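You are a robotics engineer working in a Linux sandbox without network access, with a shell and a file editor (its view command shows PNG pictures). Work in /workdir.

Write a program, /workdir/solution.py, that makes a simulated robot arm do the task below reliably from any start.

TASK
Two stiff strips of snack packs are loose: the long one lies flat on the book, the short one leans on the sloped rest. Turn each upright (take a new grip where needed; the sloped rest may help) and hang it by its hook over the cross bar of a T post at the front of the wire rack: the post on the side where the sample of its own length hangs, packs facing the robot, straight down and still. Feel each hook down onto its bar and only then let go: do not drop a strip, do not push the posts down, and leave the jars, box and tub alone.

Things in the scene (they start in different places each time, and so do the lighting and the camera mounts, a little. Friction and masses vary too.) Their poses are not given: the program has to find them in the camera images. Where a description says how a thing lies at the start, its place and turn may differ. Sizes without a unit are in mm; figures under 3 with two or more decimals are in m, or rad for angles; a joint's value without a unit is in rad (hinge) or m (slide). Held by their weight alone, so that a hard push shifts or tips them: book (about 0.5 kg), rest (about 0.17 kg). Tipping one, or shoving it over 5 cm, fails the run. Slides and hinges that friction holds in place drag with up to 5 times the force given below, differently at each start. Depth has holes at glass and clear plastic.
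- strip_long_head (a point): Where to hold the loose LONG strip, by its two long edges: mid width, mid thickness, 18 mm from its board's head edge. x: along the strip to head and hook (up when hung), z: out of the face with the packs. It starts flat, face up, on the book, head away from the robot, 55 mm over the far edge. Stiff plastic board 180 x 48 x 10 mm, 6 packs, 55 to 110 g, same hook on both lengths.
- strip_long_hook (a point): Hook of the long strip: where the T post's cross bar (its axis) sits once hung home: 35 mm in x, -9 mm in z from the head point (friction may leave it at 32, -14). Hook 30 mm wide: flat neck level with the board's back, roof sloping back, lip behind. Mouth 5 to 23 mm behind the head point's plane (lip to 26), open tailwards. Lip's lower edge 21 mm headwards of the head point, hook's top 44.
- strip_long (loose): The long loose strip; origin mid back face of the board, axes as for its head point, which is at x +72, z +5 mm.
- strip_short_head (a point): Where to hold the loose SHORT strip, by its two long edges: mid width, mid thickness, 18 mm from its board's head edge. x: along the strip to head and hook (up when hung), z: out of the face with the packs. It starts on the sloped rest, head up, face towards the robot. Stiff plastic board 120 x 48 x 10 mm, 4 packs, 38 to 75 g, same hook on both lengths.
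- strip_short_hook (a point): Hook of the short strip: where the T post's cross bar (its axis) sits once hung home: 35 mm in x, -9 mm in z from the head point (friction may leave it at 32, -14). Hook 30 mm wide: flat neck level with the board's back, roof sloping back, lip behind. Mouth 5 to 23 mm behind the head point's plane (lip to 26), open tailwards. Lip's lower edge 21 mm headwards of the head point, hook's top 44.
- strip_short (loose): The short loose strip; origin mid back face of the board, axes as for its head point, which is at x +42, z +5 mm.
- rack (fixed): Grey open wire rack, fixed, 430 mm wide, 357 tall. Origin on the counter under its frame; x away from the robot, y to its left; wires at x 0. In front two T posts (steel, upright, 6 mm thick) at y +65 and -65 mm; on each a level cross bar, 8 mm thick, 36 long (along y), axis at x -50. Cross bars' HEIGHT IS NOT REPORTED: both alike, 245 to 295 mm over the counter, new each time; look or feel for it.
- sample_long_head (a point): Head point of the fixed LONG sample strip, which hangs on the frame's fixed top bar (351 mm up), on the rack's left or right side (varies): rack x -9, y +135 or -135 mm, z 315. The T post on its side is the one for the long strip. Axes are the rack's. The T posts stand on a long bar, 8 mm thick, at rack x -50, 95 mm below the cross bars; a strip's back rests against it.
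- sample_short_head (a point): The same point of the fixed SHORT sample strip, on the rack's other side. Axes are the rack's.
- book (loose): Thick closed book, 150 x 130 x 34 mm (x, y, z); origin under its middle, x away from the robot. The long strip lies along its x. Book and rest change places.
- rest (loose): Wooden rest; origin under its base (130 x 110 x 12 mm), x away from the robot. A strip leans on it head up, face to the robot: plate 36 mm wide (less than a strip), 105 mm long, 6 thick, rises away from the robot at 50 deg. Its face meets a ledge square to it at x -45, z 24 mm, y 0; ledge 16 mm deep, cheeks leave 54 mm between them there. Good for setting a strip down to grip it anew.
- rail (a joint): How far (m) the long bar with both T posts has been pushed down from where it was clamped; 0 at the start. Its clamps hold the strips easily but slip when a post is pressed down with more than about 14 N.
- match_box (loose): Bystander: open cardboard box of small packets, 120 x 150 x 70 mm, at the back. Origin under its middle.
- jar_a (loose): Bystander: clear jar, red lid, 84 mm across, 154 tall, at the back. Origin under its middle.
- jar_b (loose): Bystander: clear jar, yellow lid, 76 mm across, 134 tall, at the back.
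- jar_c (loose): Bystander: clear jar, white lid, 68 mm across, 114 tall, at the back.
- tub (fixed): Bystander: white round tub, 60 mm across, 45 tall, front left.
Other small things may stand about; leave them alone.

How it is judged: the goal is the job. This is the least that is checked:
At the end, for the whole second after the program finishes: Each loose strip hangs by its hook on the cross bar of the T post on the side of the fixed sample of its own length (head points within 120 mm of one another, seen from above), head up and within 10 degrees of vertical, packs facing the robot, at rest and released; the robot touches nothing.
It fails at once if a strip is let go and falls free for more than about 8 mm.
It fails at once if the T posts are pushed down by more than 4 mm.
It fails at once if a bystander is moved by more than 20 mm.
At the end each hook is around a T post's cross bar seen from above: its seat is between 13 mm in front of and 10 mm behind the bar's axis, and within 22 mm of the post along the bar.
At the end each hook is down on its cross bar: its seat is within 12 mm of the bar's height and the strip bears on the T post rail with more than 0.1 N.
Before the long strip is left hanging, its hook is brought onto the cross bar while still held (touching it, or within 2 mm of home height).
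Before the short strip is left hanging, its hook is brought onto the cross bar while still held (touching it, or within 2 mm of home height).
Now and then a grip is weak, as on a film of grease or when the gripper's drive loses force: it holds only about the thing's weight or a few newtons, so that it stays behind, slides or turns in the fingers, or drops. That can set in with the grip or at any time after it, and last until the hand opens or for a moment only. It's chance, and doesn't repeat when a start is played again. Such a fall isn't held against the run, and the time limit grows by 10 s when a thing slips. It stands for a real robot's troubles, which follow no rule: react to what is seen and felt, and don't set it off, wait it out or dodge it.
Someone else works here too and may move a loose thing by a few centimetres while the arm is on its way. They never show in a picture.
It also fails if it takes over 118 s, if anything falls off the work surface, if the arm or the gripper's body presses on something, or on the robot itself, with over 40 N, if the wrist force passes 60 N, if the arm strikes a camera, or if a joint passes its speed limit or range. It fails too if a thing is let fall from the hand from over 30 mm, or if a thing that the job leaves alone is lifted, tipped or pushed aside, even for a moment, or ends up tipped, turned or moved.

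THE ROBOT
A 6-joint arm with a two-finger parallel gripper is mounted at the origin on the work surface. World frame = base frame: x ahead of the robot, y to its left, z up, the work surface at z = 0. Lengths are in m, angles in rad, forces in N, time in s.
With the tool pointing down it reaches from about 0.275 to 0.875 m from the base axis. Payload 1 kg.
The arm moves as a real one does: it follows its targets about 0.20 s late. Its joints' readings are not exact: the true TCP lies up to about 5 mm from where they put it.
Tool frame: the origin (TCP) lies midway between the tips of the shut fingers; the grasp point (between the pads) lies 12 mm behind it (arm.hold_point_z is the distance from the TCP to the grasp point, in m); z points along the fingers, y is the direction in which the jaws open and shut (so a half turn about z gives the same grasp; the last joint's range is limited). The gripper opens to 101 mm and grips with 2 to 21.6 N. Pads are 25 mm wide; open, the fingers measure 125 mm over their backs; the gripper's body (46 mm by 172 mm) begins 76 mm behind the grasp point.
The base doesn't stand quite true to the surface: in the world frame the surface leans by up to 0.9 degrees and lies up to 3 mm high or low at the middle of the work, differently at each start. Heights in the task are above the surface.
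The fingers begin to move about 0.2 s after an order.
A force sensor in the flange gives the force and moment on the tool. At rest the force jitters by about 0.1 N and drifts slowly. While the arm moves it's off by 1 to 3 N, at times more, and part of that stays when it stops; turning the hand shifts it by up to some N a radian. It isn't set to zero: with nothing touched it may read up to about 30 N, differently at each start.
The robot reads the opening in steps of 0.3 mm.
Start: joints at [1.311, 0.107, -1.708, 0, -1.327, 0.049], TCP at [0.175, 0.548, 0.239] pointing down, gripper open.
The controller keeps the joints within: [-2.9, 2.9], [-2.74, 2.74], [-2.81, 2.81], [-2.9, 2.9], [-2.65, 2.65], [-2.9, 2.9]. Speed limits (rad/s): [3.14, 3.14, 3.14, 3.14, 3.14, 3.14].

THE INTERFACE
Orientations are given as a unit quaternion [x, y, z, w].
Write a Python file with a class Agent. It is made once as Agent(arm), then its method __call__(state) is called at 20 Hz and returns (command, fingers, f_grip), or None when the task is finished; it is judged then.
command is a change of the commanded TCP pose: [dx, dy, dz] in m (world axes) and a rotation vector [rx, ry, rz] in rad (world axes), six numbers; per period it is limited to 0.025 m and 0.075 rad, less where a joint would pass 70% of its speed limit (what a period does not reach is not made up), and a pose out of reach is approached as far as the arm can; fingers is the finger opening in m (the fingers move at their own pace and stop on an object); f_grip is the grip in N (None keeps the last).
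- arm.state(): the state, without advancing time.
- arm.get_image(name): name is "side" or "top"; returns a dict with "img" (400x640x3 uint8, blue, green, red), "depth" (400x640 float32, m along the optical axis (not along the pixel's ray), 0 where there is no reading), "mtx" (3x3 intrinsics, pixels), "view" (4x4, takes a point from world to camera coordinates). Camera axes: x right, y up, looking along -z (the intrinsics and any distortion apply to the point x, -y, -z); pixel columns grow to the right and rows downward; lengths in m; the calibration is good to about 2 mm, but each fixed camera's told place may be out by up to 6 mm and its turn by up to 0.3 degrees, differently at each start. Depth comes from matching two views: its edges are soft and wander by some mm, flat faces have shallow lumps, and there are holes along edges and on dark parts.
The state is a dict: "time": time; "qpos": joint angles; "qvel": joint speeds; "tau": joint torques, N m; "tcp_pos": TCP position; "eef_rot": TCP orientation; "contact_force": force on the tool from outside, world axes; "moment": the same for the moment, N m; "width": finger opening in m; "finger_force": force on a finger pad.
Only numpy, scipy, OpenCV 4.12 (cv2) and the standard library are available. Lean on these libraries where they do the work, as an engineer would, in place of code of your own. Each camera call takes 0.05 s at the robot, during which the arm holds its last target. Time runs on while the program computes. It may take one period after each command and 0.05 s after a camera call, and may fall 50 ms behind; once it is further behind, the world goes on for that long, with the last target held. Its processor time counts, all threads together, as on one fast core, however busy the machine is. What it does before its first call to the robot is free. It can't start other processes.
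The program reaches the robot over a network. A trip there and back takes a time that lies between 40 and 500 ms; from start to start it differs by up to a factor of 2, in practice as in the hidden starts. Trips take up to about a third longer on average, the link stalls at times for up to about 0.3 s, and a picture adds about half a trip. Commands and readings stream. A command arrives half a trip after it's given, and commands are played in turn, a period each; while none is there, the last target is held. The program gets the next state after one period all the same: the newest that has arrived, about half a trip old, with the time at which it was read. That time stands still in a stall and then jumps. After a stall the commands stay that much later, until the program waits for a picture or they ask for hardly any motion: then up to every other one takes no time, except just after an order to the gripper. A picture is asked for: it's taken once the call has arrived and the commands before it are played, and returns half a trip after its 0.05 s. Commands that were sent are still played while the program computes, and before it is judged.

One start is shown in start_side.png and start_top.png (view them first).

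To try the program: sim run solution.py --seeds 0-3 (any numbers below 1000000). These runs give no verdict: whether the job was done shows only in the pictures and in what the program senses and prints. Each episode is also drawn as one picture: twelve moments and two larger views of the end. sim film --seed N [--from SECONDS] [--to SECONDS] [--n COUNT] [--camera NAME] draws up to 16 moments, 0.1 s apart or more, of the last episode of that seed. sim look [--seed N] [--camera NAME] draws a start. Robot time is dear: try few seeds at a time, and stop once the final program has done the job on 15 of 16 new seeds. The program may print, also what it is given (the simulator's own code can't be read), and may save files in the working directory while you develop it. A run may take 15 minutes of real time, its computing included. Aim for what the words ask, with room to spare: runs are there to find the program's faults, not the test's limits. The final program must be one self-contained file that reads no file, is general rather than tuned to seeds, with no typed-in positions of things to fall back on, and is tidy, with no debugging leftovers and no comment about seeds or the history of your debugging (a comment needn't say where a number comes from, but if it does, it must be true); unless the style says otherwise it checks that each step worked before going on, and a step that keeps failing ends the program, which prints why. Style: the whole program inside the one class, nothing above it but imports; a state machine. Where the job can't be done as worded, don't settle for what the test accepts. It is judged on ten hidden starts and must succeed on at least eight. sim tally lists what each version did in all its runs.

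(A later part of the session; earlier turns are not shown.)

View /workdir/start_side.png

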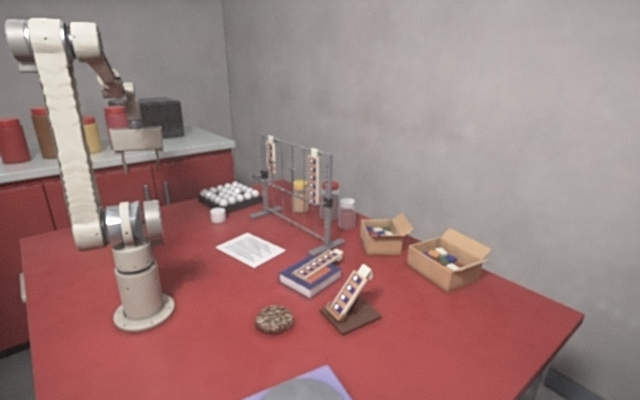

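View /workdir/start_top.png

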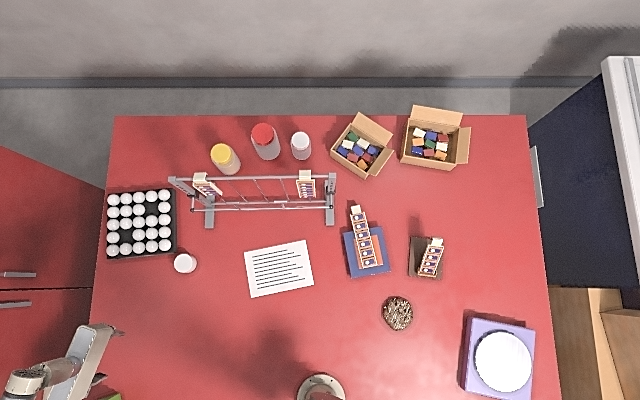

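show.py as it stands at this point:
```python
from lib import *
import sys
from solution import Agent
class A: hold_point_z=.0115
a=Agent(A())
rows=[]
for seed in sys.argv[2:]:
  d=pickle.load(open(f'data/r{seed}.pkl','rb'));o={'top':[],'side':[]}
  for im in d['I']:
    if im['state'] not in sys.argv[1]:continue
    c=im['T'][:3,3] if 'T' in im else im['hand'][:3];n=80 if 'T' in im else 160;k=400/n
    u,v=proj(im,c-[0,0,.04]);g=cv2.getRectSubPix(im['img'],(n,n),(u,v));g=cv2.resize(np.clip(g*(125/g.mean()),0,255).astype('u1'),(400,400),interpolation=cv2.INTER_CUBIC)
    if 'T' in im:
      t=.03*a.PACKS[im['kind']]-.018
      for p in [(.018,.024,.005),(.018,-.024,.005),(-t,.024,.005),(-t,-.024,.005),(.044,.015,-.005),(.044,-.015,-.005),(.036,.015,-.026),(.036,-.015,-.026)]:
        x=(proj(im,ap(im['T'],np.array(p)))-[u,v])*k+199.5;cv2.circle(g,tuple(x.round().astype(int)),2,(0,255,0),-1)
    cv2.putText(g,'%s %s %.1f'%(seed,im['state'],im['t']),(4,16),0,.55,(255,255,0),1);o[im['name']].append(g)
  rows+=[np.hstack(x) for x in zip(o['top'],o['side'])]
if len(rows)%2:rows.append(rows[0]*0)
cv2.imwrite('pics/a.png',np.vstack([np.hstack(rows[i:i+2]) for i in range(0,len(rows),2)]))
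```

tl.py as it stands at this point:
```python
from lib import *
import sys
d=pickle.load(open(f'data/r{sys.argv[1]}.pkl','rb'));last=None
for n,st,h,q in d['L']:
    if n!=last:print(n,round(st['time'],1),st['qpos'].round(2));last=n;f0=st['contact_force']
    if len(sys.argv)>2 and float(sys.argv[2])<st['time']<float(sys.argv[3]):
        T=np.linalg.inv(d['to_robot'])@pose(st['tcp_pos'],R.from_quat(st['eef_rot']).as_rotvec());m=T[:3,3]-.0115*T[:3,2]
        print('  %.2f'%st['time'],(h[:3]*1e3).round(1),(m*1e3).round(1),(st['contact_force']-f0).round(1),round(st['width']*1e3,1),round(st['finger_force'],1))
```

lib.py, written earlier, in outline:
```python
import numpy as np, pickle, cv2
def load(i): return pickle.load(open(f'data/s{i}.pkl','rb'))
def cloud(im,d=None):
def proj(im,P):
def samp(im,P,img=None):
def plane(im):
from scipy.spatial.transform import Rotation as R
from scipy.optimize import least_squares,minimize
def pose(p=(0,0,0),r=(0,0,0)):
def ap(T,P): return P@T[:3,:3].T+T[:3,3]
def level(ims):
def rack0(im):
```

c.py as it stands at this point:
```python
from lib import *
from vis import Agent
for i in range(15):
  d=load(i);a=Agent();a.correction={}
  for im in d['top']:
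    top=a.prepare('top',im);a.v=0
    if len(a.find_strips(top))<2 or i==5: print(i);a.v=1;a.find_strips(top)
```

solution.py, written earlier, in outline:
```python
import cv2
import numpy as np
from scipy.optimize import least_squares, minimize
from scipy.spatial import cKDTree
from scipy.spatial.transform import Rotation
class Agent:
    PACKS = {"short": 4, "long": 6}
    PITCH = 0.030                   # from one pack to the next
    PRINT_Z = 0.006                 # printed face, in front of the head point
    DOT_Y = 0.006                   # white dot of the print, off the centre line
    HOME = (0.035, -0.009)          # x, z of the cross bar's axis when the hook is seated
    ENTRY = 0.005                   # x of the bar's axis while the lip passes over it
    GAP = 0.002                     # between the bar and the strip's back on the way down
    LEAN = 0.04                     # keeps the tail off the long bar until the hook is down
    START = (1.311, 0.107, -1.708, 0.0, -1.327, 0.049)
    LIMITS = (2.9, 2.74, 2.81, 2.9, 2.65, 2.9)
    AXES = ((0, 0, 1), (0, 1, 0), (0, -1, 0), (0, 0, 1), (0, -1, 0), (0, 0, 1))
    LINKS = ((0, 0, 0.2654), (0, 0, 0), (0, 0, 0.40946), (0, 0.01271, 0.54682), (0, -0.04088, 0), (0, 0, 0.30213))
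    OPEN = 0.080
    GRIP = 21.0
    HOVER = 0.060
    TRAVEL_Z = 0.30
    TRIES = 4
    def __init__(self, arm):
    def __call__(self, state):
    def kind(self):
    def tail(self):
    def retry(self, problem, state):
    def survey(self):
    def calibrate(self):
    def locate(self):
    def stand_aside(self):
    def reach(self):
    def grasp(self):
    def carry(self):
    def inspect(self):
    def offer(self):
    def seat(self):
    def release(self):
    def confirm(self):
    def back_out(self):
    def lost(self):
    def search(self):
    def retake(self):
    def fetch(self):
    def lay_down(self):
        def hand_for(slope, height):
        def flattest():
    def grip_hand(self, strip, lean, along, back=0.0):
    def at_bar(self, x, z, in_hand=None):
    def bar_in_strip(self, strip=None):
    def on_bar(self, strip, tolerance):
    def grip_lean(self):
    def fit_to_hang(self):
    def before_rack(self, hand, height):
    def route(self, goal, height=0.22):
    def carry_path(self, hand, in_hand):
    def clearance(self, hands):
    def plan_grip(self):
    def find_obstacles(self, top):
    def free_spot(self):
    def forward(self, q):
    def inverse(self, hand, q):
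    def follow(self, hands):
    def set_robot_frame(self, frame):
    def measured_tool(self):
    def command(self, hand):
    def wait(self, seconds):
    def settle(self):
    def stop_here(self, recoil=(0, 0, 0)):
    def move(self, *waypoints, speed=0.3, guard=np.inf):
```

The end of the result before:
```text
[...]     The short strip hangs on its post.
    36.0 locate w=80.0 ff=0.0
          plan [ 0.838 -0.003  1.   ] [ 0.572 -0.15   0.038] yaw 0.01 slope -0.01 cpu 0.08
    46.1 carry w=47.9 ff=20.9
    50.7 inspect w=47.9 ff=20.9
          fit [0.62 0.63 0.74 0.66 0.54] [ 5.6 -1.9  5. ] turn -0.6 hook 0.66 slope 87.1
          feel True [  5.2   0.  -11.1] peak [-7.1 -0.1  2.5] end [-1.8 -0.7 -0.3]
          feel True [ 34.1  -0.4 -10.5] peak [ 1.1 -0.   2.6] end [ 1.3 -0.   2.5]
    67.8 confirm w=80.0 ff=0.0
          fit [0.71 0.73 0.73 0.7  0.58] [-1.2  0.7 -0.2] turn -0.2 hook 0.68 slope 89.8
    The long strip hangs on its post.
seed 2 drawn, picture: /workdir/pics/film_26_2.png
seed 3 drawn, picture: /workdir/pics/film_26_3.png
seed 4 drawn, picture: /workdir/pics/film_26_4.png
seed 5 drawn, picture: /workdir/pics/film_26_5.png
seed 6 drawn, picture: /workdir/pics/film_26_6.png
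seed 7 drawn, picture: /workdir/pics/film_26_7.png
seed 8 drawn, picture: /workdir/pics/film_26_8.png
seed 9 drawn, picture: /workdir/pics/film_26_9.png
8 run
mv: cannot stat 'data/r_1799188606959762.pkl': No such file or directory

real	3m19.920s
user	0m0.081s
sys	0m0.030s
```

```bash
cd /workdir; python3 show.py reach 3 8; python3 tl.py 2 43.6 46.5 | grep '^ '; sim film --seed 4 --from 15 --to 50 --n 12 --camera side
```

View /workdir/pics/a.png

```text
  43.62 [ 539.8 -428.4   39.4] [ 541.  -428.6   40.8] [ 0.3 -0.1  0.7] 80.0 0.0
  43.67 [ 539.8 -428.4   39.4] [ 540.6 -428.5   40.4] [0.2 0.2 0.4] 80.0 0.0
  43.73 [ 539.8 -428.4   39.4] [ 540.4 -428.4   40.2] [0.3 0.  0.6] 80.0 0.0
  43.78 [ 539.8 -428.4   39.4] [ 540.3 -428.4   40.1] [ 0.7 -0.   0.7] 80.0 0.0
  43.80 [ 539.8 -428.4   39.4] [ 540.2 -428.4   40.1] [0.5 0.1 0.6] 80.0 0.0
  43.80 [ 539.8 -428.4   39.4] [ 540.2 -428.4   40.1] [0.5 0.1 0.6] 80.0 0.0
  43.80 [ 539.8 -428.4   39.4] [ 540.2 -428.4   40.1] [0.5 0.1 0.6] 80.0 0.0
  43.98 [ 539.8 -428.4   39.4] [ 540.  -428.3   39.8] [ 0.4 -0.1  0.7] 80.0 0.0
  44.04 [ 539.8 -428.4   39.4] [ 540.  -428.3   39.7] [-0.  -0.2  0.5] 80.0 0.0
  44.08 [ 539.8 -428.4   39.4] [ 539.9 -428.3   39.7] [0.8 0.  0.4] 80.0 0.0
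  44.13 [ 539.8 -428.4   39.4] [ 539.9 -428.3   39.7] [ 0.5 -0.4  0.5] 80.0 0.0
  44.17 [ 539.8 -428.4   39.4] [ 539.9 -428.3   39.7] [ 0.7 -0.1  0.7] 80.0 0.0
  44.24 [ 539.8 -428.4   39.4] [ 539.9 -428.3   39.7] [0.5 0.  0.5] 80.0 0.0
  44.27 [ 539.8 -428.4   39.4] [ 539.9 -428.3   39.7] [0.5 0.1 0.4] 80.0 0.0
  44.32 [ 539.8 -428.4   39.4] [ 539.9 -428.3   39.7] [ 0.4 -0.2  0.6] 80.0 0.0
  44.38 [ 539.8 -428.4   39.4] [ 539.9 -428.3   39.7] [ 0.4 -0.2  0.6] 79.4 0.0
  44.43 [ 539.8 -428.4   39.4] [ 539.9 -428.3   39.7] [ 0.3 -0.2  0.4] 74.2 0.0
  44.49 [ 539.8 -428.4   39.4] [ 539.9 -428.3   39.7] [ 0.8 -0.1  0.5] 66.8 0.0
  44.53 [ 539.8 -428.4   39.4] [ 539.9 -428.3   39.7] [ 0.3 -0.2  0.4] 61.0 0.0
  44.59 [ 539.8 -428.4   39.4] [ 539.9 -428.2   39.7] [0.9 0.3 0.7] 52.9 0.1
  44.63 [ 539.8 -428.4   39.4] [ 540.  -428.1   39.7] [0.4 0.2 0.2] 48.1 20.8
  44.68 [ 539.8 -428.4   39.4] [ 540.  -428.1   39.7] [ 0.8 -0.   0.6] 48.1 20.8
  44.74 [ 539.8 -428.4   39.4] [ 540.  -428.2   39.7] [0.3 0.4 0.5] 48.1 20.8
  44.79 [ 539.8 -428.4   39.4] [ 540.  -427.9   39.7] [0.8 2.  0.5] 47.9 15.6
  44.83 [ 539.8 -428.4   40. ] [ 539.9 -428.3   39.6] [0. 0. 0.] 47.9 5.1
  44.89 [ 539.8 -428.4   41.6] [ 539.9 -428.2   39.6] [-0.1  0.5  0.1] 47.9 3.9
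  44.92 [ 539.8 -428.4   44.1] [ 539.9 -428.3   39.6] [0.3 0.3 0.3] 47.9 3.8
  44.98 [ 539.8 -428.4   47.2] [ 539.9 -428.2   39.6] [ 0.3 -0.  -0.2] 47.9 3.8
  45.03 [ 539.8 -428.4   50.7] [ 539.9 -428.2   39.6] [-0.1  0.2  0.2] 47.9 3.8
  45.09 [ 539.8 -428.4   54.4] [ 539.9 -428.2   39.6] [0.3 0.5 0.5] 47.9 3.8
  45.13 [ 539.8 -428.4   58.1] [ 539.9 -428.2   39.6] [0.5 0.5 0.1] 47.9 3.8
  45.17 [ 539.8 -428.4   61.6] [ 539.9 -428.2   39.6] [0.2 0.1 0.1] 47.9 3.8
  45.23 [ 539.8 -428.4   64.7] [ 539.9 -428.2   39.6] [-0.1  0.1  0.3] 47.9 3.8
  45.29 [ 539.8 -428.4   67.2] [ 539.9 -428.2   39.7] [ 0.3  0.5 -0.5] 47.9 3.8
  45.33 [ 539.8 -428.4   68.8] [ 539.7 -428.1   40.3] [-0.3  0.3 -0.6] 47.9 3.8
  45.38 [ 539.8 -428.4   69.4] [ 539.5 -428.    41.8] [-0.1 -0.  -0.9] 47.9 3.8
  45.43 [ 539.8 -428.4   69.4] [ 539.4 -428.    44.1] [-0.3  0.2 -0.7] 47.9 3.8
  45.49 [ 539.7 -428.4   69.5] [ 539.6 -428.1   47.7] [-0.2  0.1 -1.5] 47.9 3.8
  45.49 [ 539.3 -428.3   70.1] [ 539.6 -428.1   47.7] [-0.2  0.1 -1.5] 47.9 3.8
  45.49 [ 538.6 -428.3   70.9] [ 539.6 -428.1   47.7] [-0.2  0.1 -1.5] 47.9 3.8
  45.63 [ 537.7 -428.2   72.1] [ 540.2 -428.3   57.9] [-0.3 -0.2 -0.5] 47.6 3.8
  45.68 [ 536.5 -428.    73.6] [ 540.3 -428.3   61.1] [ 0.3 -0.2 -0.5] 46.0 3.0
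  45.73 [ 535.1 -427.9   75.4] [ 540.3 -428.4   64.2] [ 0.3  0.1 -0.7] 31.8 0.0
  45.78 [ 535.1 -427.9   75.4] [ 540.5 -428.7   66.5] [0. 0. 0.] 17.4 0.0
  45.83 [ 535.1 -427.9   75.4] [ 540.4 -428.6   68. ] [ 0.1  0.6 -0.3] 6.3 0.0
  45.88 [ 535.1 -427.9   75.4] [ 540.3 -428.5   68.6] [ 0.1  0.3 -0.3] 2.1 0.0
  45.93 [ 535.1 -427.9   75.4] [ 539.9 -428.3   68.6] [ 0.5  0.5 -0.4] 0.8 0.0
  45.99 [ 535.1 -427.9   75.4] [ 539.2 -428.    68.7] [ 0.8  0.1 -0.1] 0.5 0.0
  46.02 [ 535.1 -427.9   75.4] [ 538.9 -427.9   68.8] [ 0.7  0.1 -0.5] 0.5 0.0
  46.08 [ 535.1 -427.9   75.4] [ 538.2 -427.8   69.5] [ 0.8  0.2 -0.5] 0.5 0.0
  46.14 [ 535.1 -427.9   75.4] [ 537.2 -427.7   71.3] [ 0.5  0.  -0.5] 0.5 0.0
  46.18 [ 535.1 -427.9   75.4] [ 536.6 -427.8   73.1] [0.9 0.6 0.1] 0.5 0.0
  46.23 [ 535.1 -427.9   75.4] [ 536.4 -428.3   75.3] [ 0.4  0.1 -0.4] 0.5 0.0
  46.28 [ 535.1 -427.9   75.4] [ 536.3 -428.6   76.8] [ 0.4  0.1 -0.5] 0.5 0.0
  46.33 [ 535.1 -427.9   75.4] [ 536.2 -428.6   77.2] [ 0.6  0.1 -0.3] 3.7 0.0
  46.39 [ 535.1 -427.9   75.4] [ 535.7 -428.1   76.4] [0.4 0.1 0.3] 11.6 0.0
  46.44 [ 535.1 -427.9   75.4] [ 535.3 -427.8   75.5] [-0.  -0.1  0.2] 18.1 0.0
  46.48 [ 535.1 -427.9   75.4] [ 535.  -427.6   75.1] [ 0.7  0.4 -0.2] 24.2 0.0
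picture: /workdir/pics/part_0_4.png
```

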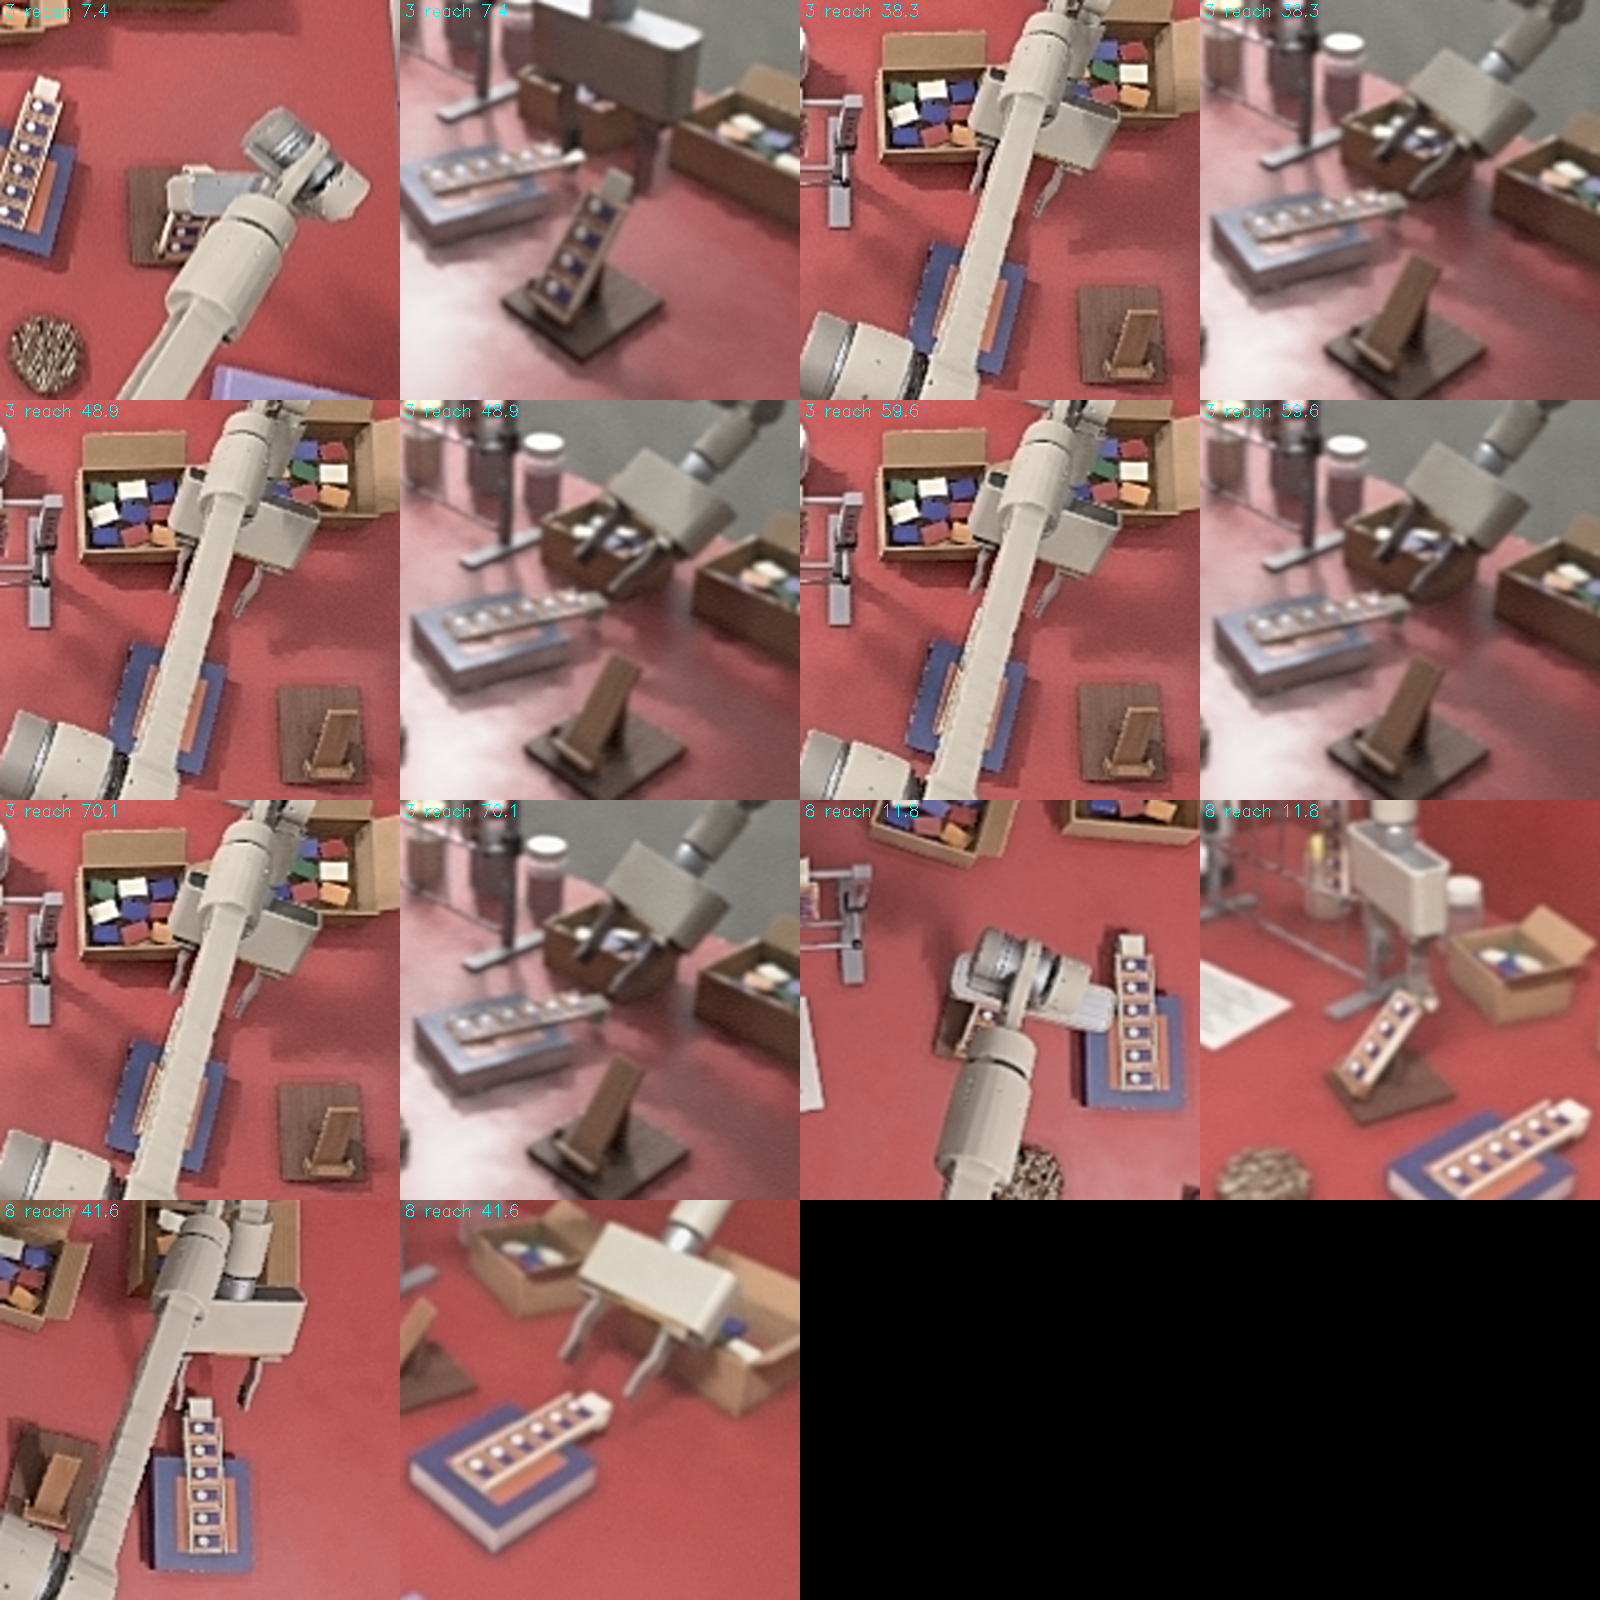

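```bash
cd /workdir; cat > c.py <<'E'
from lib import *
from solution import Agent
import warnings;warnings.simplefilter('ignore')
class A: hold_point_z=.0115
a=Agent(A())
for s in (0,1,2,3,5,6,7,8,9):
  d=pickle.load(open(f'data/r{s}.pkl','rb'));I=d['I']
  for i,im in enumerate(I):
    if im['name']=='top' and im['state']=='inspect':
      top=dict(im,img=im['img'].astype('f4'));side=I[i+1];T=im['T'];tool=a.tool(im['hand']);E=tool@im['in_hand']
      o=a.hand_offset(top,tool)
      b=a.depth_beyond(top,a.apply(T,a.grid([.04],np.linspace(-.009,.009,7),np.linspace(-.02,-.004,6))))
      t=.03*a.PACKS[im['kind']]-.018
      sb=[a.depth_beyond(side,a.apply(T,a.grid(np.linspace(x-.01,x+.01,6),np.linspace(-.015,.015,6),[.005]))) for x in(-t+.045,-t+.015,-t-.015)]
      print(s,im['kind'],'strip',((T-E)[:3,3]*1e3).round(1),'hand',o if o is None else (o*1e3).round(1),'hookdepth %.2f %.1f'%(np.mean(b==b),np.nanmedian(b)*1e3),[(np.mean(abs(x)<.025).round(1).item(),np.mean(x>.05).round(1).item()) for x in sb])
E
python3 c.py
```

```text
0 short strip [-3.3 -2.   4.7] hand [ 0.2 -7.  -0.7] hookdepth 0.98 8.8 [(0.0, 0.0), (0.0, 0.1), (0.0, 0.3)]
0 long strip [-5.6 -1.5  7.7] hand [-0.1 -5.5 -0.7] hookdepth 0.76 15.0 [(0.3, 0.0), (0.1, 0.0), (0.0, 0.6)]
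1 short strip [-3.3  3.2  4.7] hand [ 1.1  0.3 -0.9] hookdepth 0.98 4.9 [(0.8, 0.0), (0.3, 0.0), (0.0, 0.4)]
1 long strip [-8.1  4.3  6.9] hand [ 1.2 -0.3  1.3] hookdepth 1.00 3.1 [(0.7, 0.0), (0.5, 0.1), (0.0, 0.4)]
2 short strip [-1.1  3.6  4.2] hand [0.6 2.5 4.3] hookdepth 0.62 7.3 [(0.2, 0.0), (0.4, 0.0), (0.0, 0.6)]
2 long strip [-1.5  1.8  6.6] hand [0.6 3.8 3. ] hookdepth 0.55 8.1 [(0.8, 0.0), (0.7, 0.0), (0.0, 0.8)]
3 short strip [0.5 0.9 1.7] hand [1.7 0.7 0.9] hookdepth 0.71 12.7 [(0.8, 0.0), (0.6, 0.3), (0.0, 0.8)]
5 short strip [-0.1  0.4  2.5] hand [1.9 1.2 0.6] hookdepth 0.90 4.0 [(0.6, 0.0), (0.2, 0.1), (0.0, 0.9)]
5 long strip [-3.1 -0.8  8.1] hand [ 1.3  2.8 -1.2] hookdepth 0.98 7.7 [(0.8, 0.0), (0.2, 0.1), (0.0, 0.9)]
6 short strip [ 19.3   3.1 -29.7] hand [-1.3 -3.9 -4. ] hookdepth 0.81 -21.3 [(0.0, 0.3), (0.0, 0.9), (0.0, 0.4)]
6 long strip [-4.4 -2.4 10.5] hand [-2.4 -4.2  1.8] hookdepth 0.64 7.2 [(0.3, 0.0), (0.4, 0.1), (0.0, 0.8)]
7 short strip [-5.2 -0.1  4.6] hand [-0.9  0.6 -2.7] hookdepth 0.79 11.4 [(0.0, 0.0), (0.0, 0.7), (0.0, 0.2)]
7 long strip [-5.3  1.4  4.6] hand [-2.2 -2.3  2.7] hookdepth 0.86 9.3 [(0.7, 0.1), (0.4, 0.0), (0.0, 0.9)]
8 short strip [-2.7  0.1  3.2] hand [-0.   3.5 -1.5] hookdepth 0.81 4.8 [(0.1, 0.0), (0.0, 0.0), (0.0, 0.9)]
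8 long strip [-3.1  0.6  7.8] hand [-0.6  3.3  1.1] hookdepth 0.81 1.1 [(0.7, 0.0), (0.4, 0.0), (0.0, 1.0)]
9 short strip [-0.3 -1.2  2.8] hand [ 1.   2.8 -3.2] hookdepth 0.74 4.8 [(0.6, 0.2), (0.4, 0.2), (0.0, 0.3)]
9 long strip [-4.7 -2.2  5.7] hand [-0.9  2.1  1.5] hookdepth 0.95 11.3 [(0.6, 0.0), (0.2, 0.0), (0.0, 0.7)]
```

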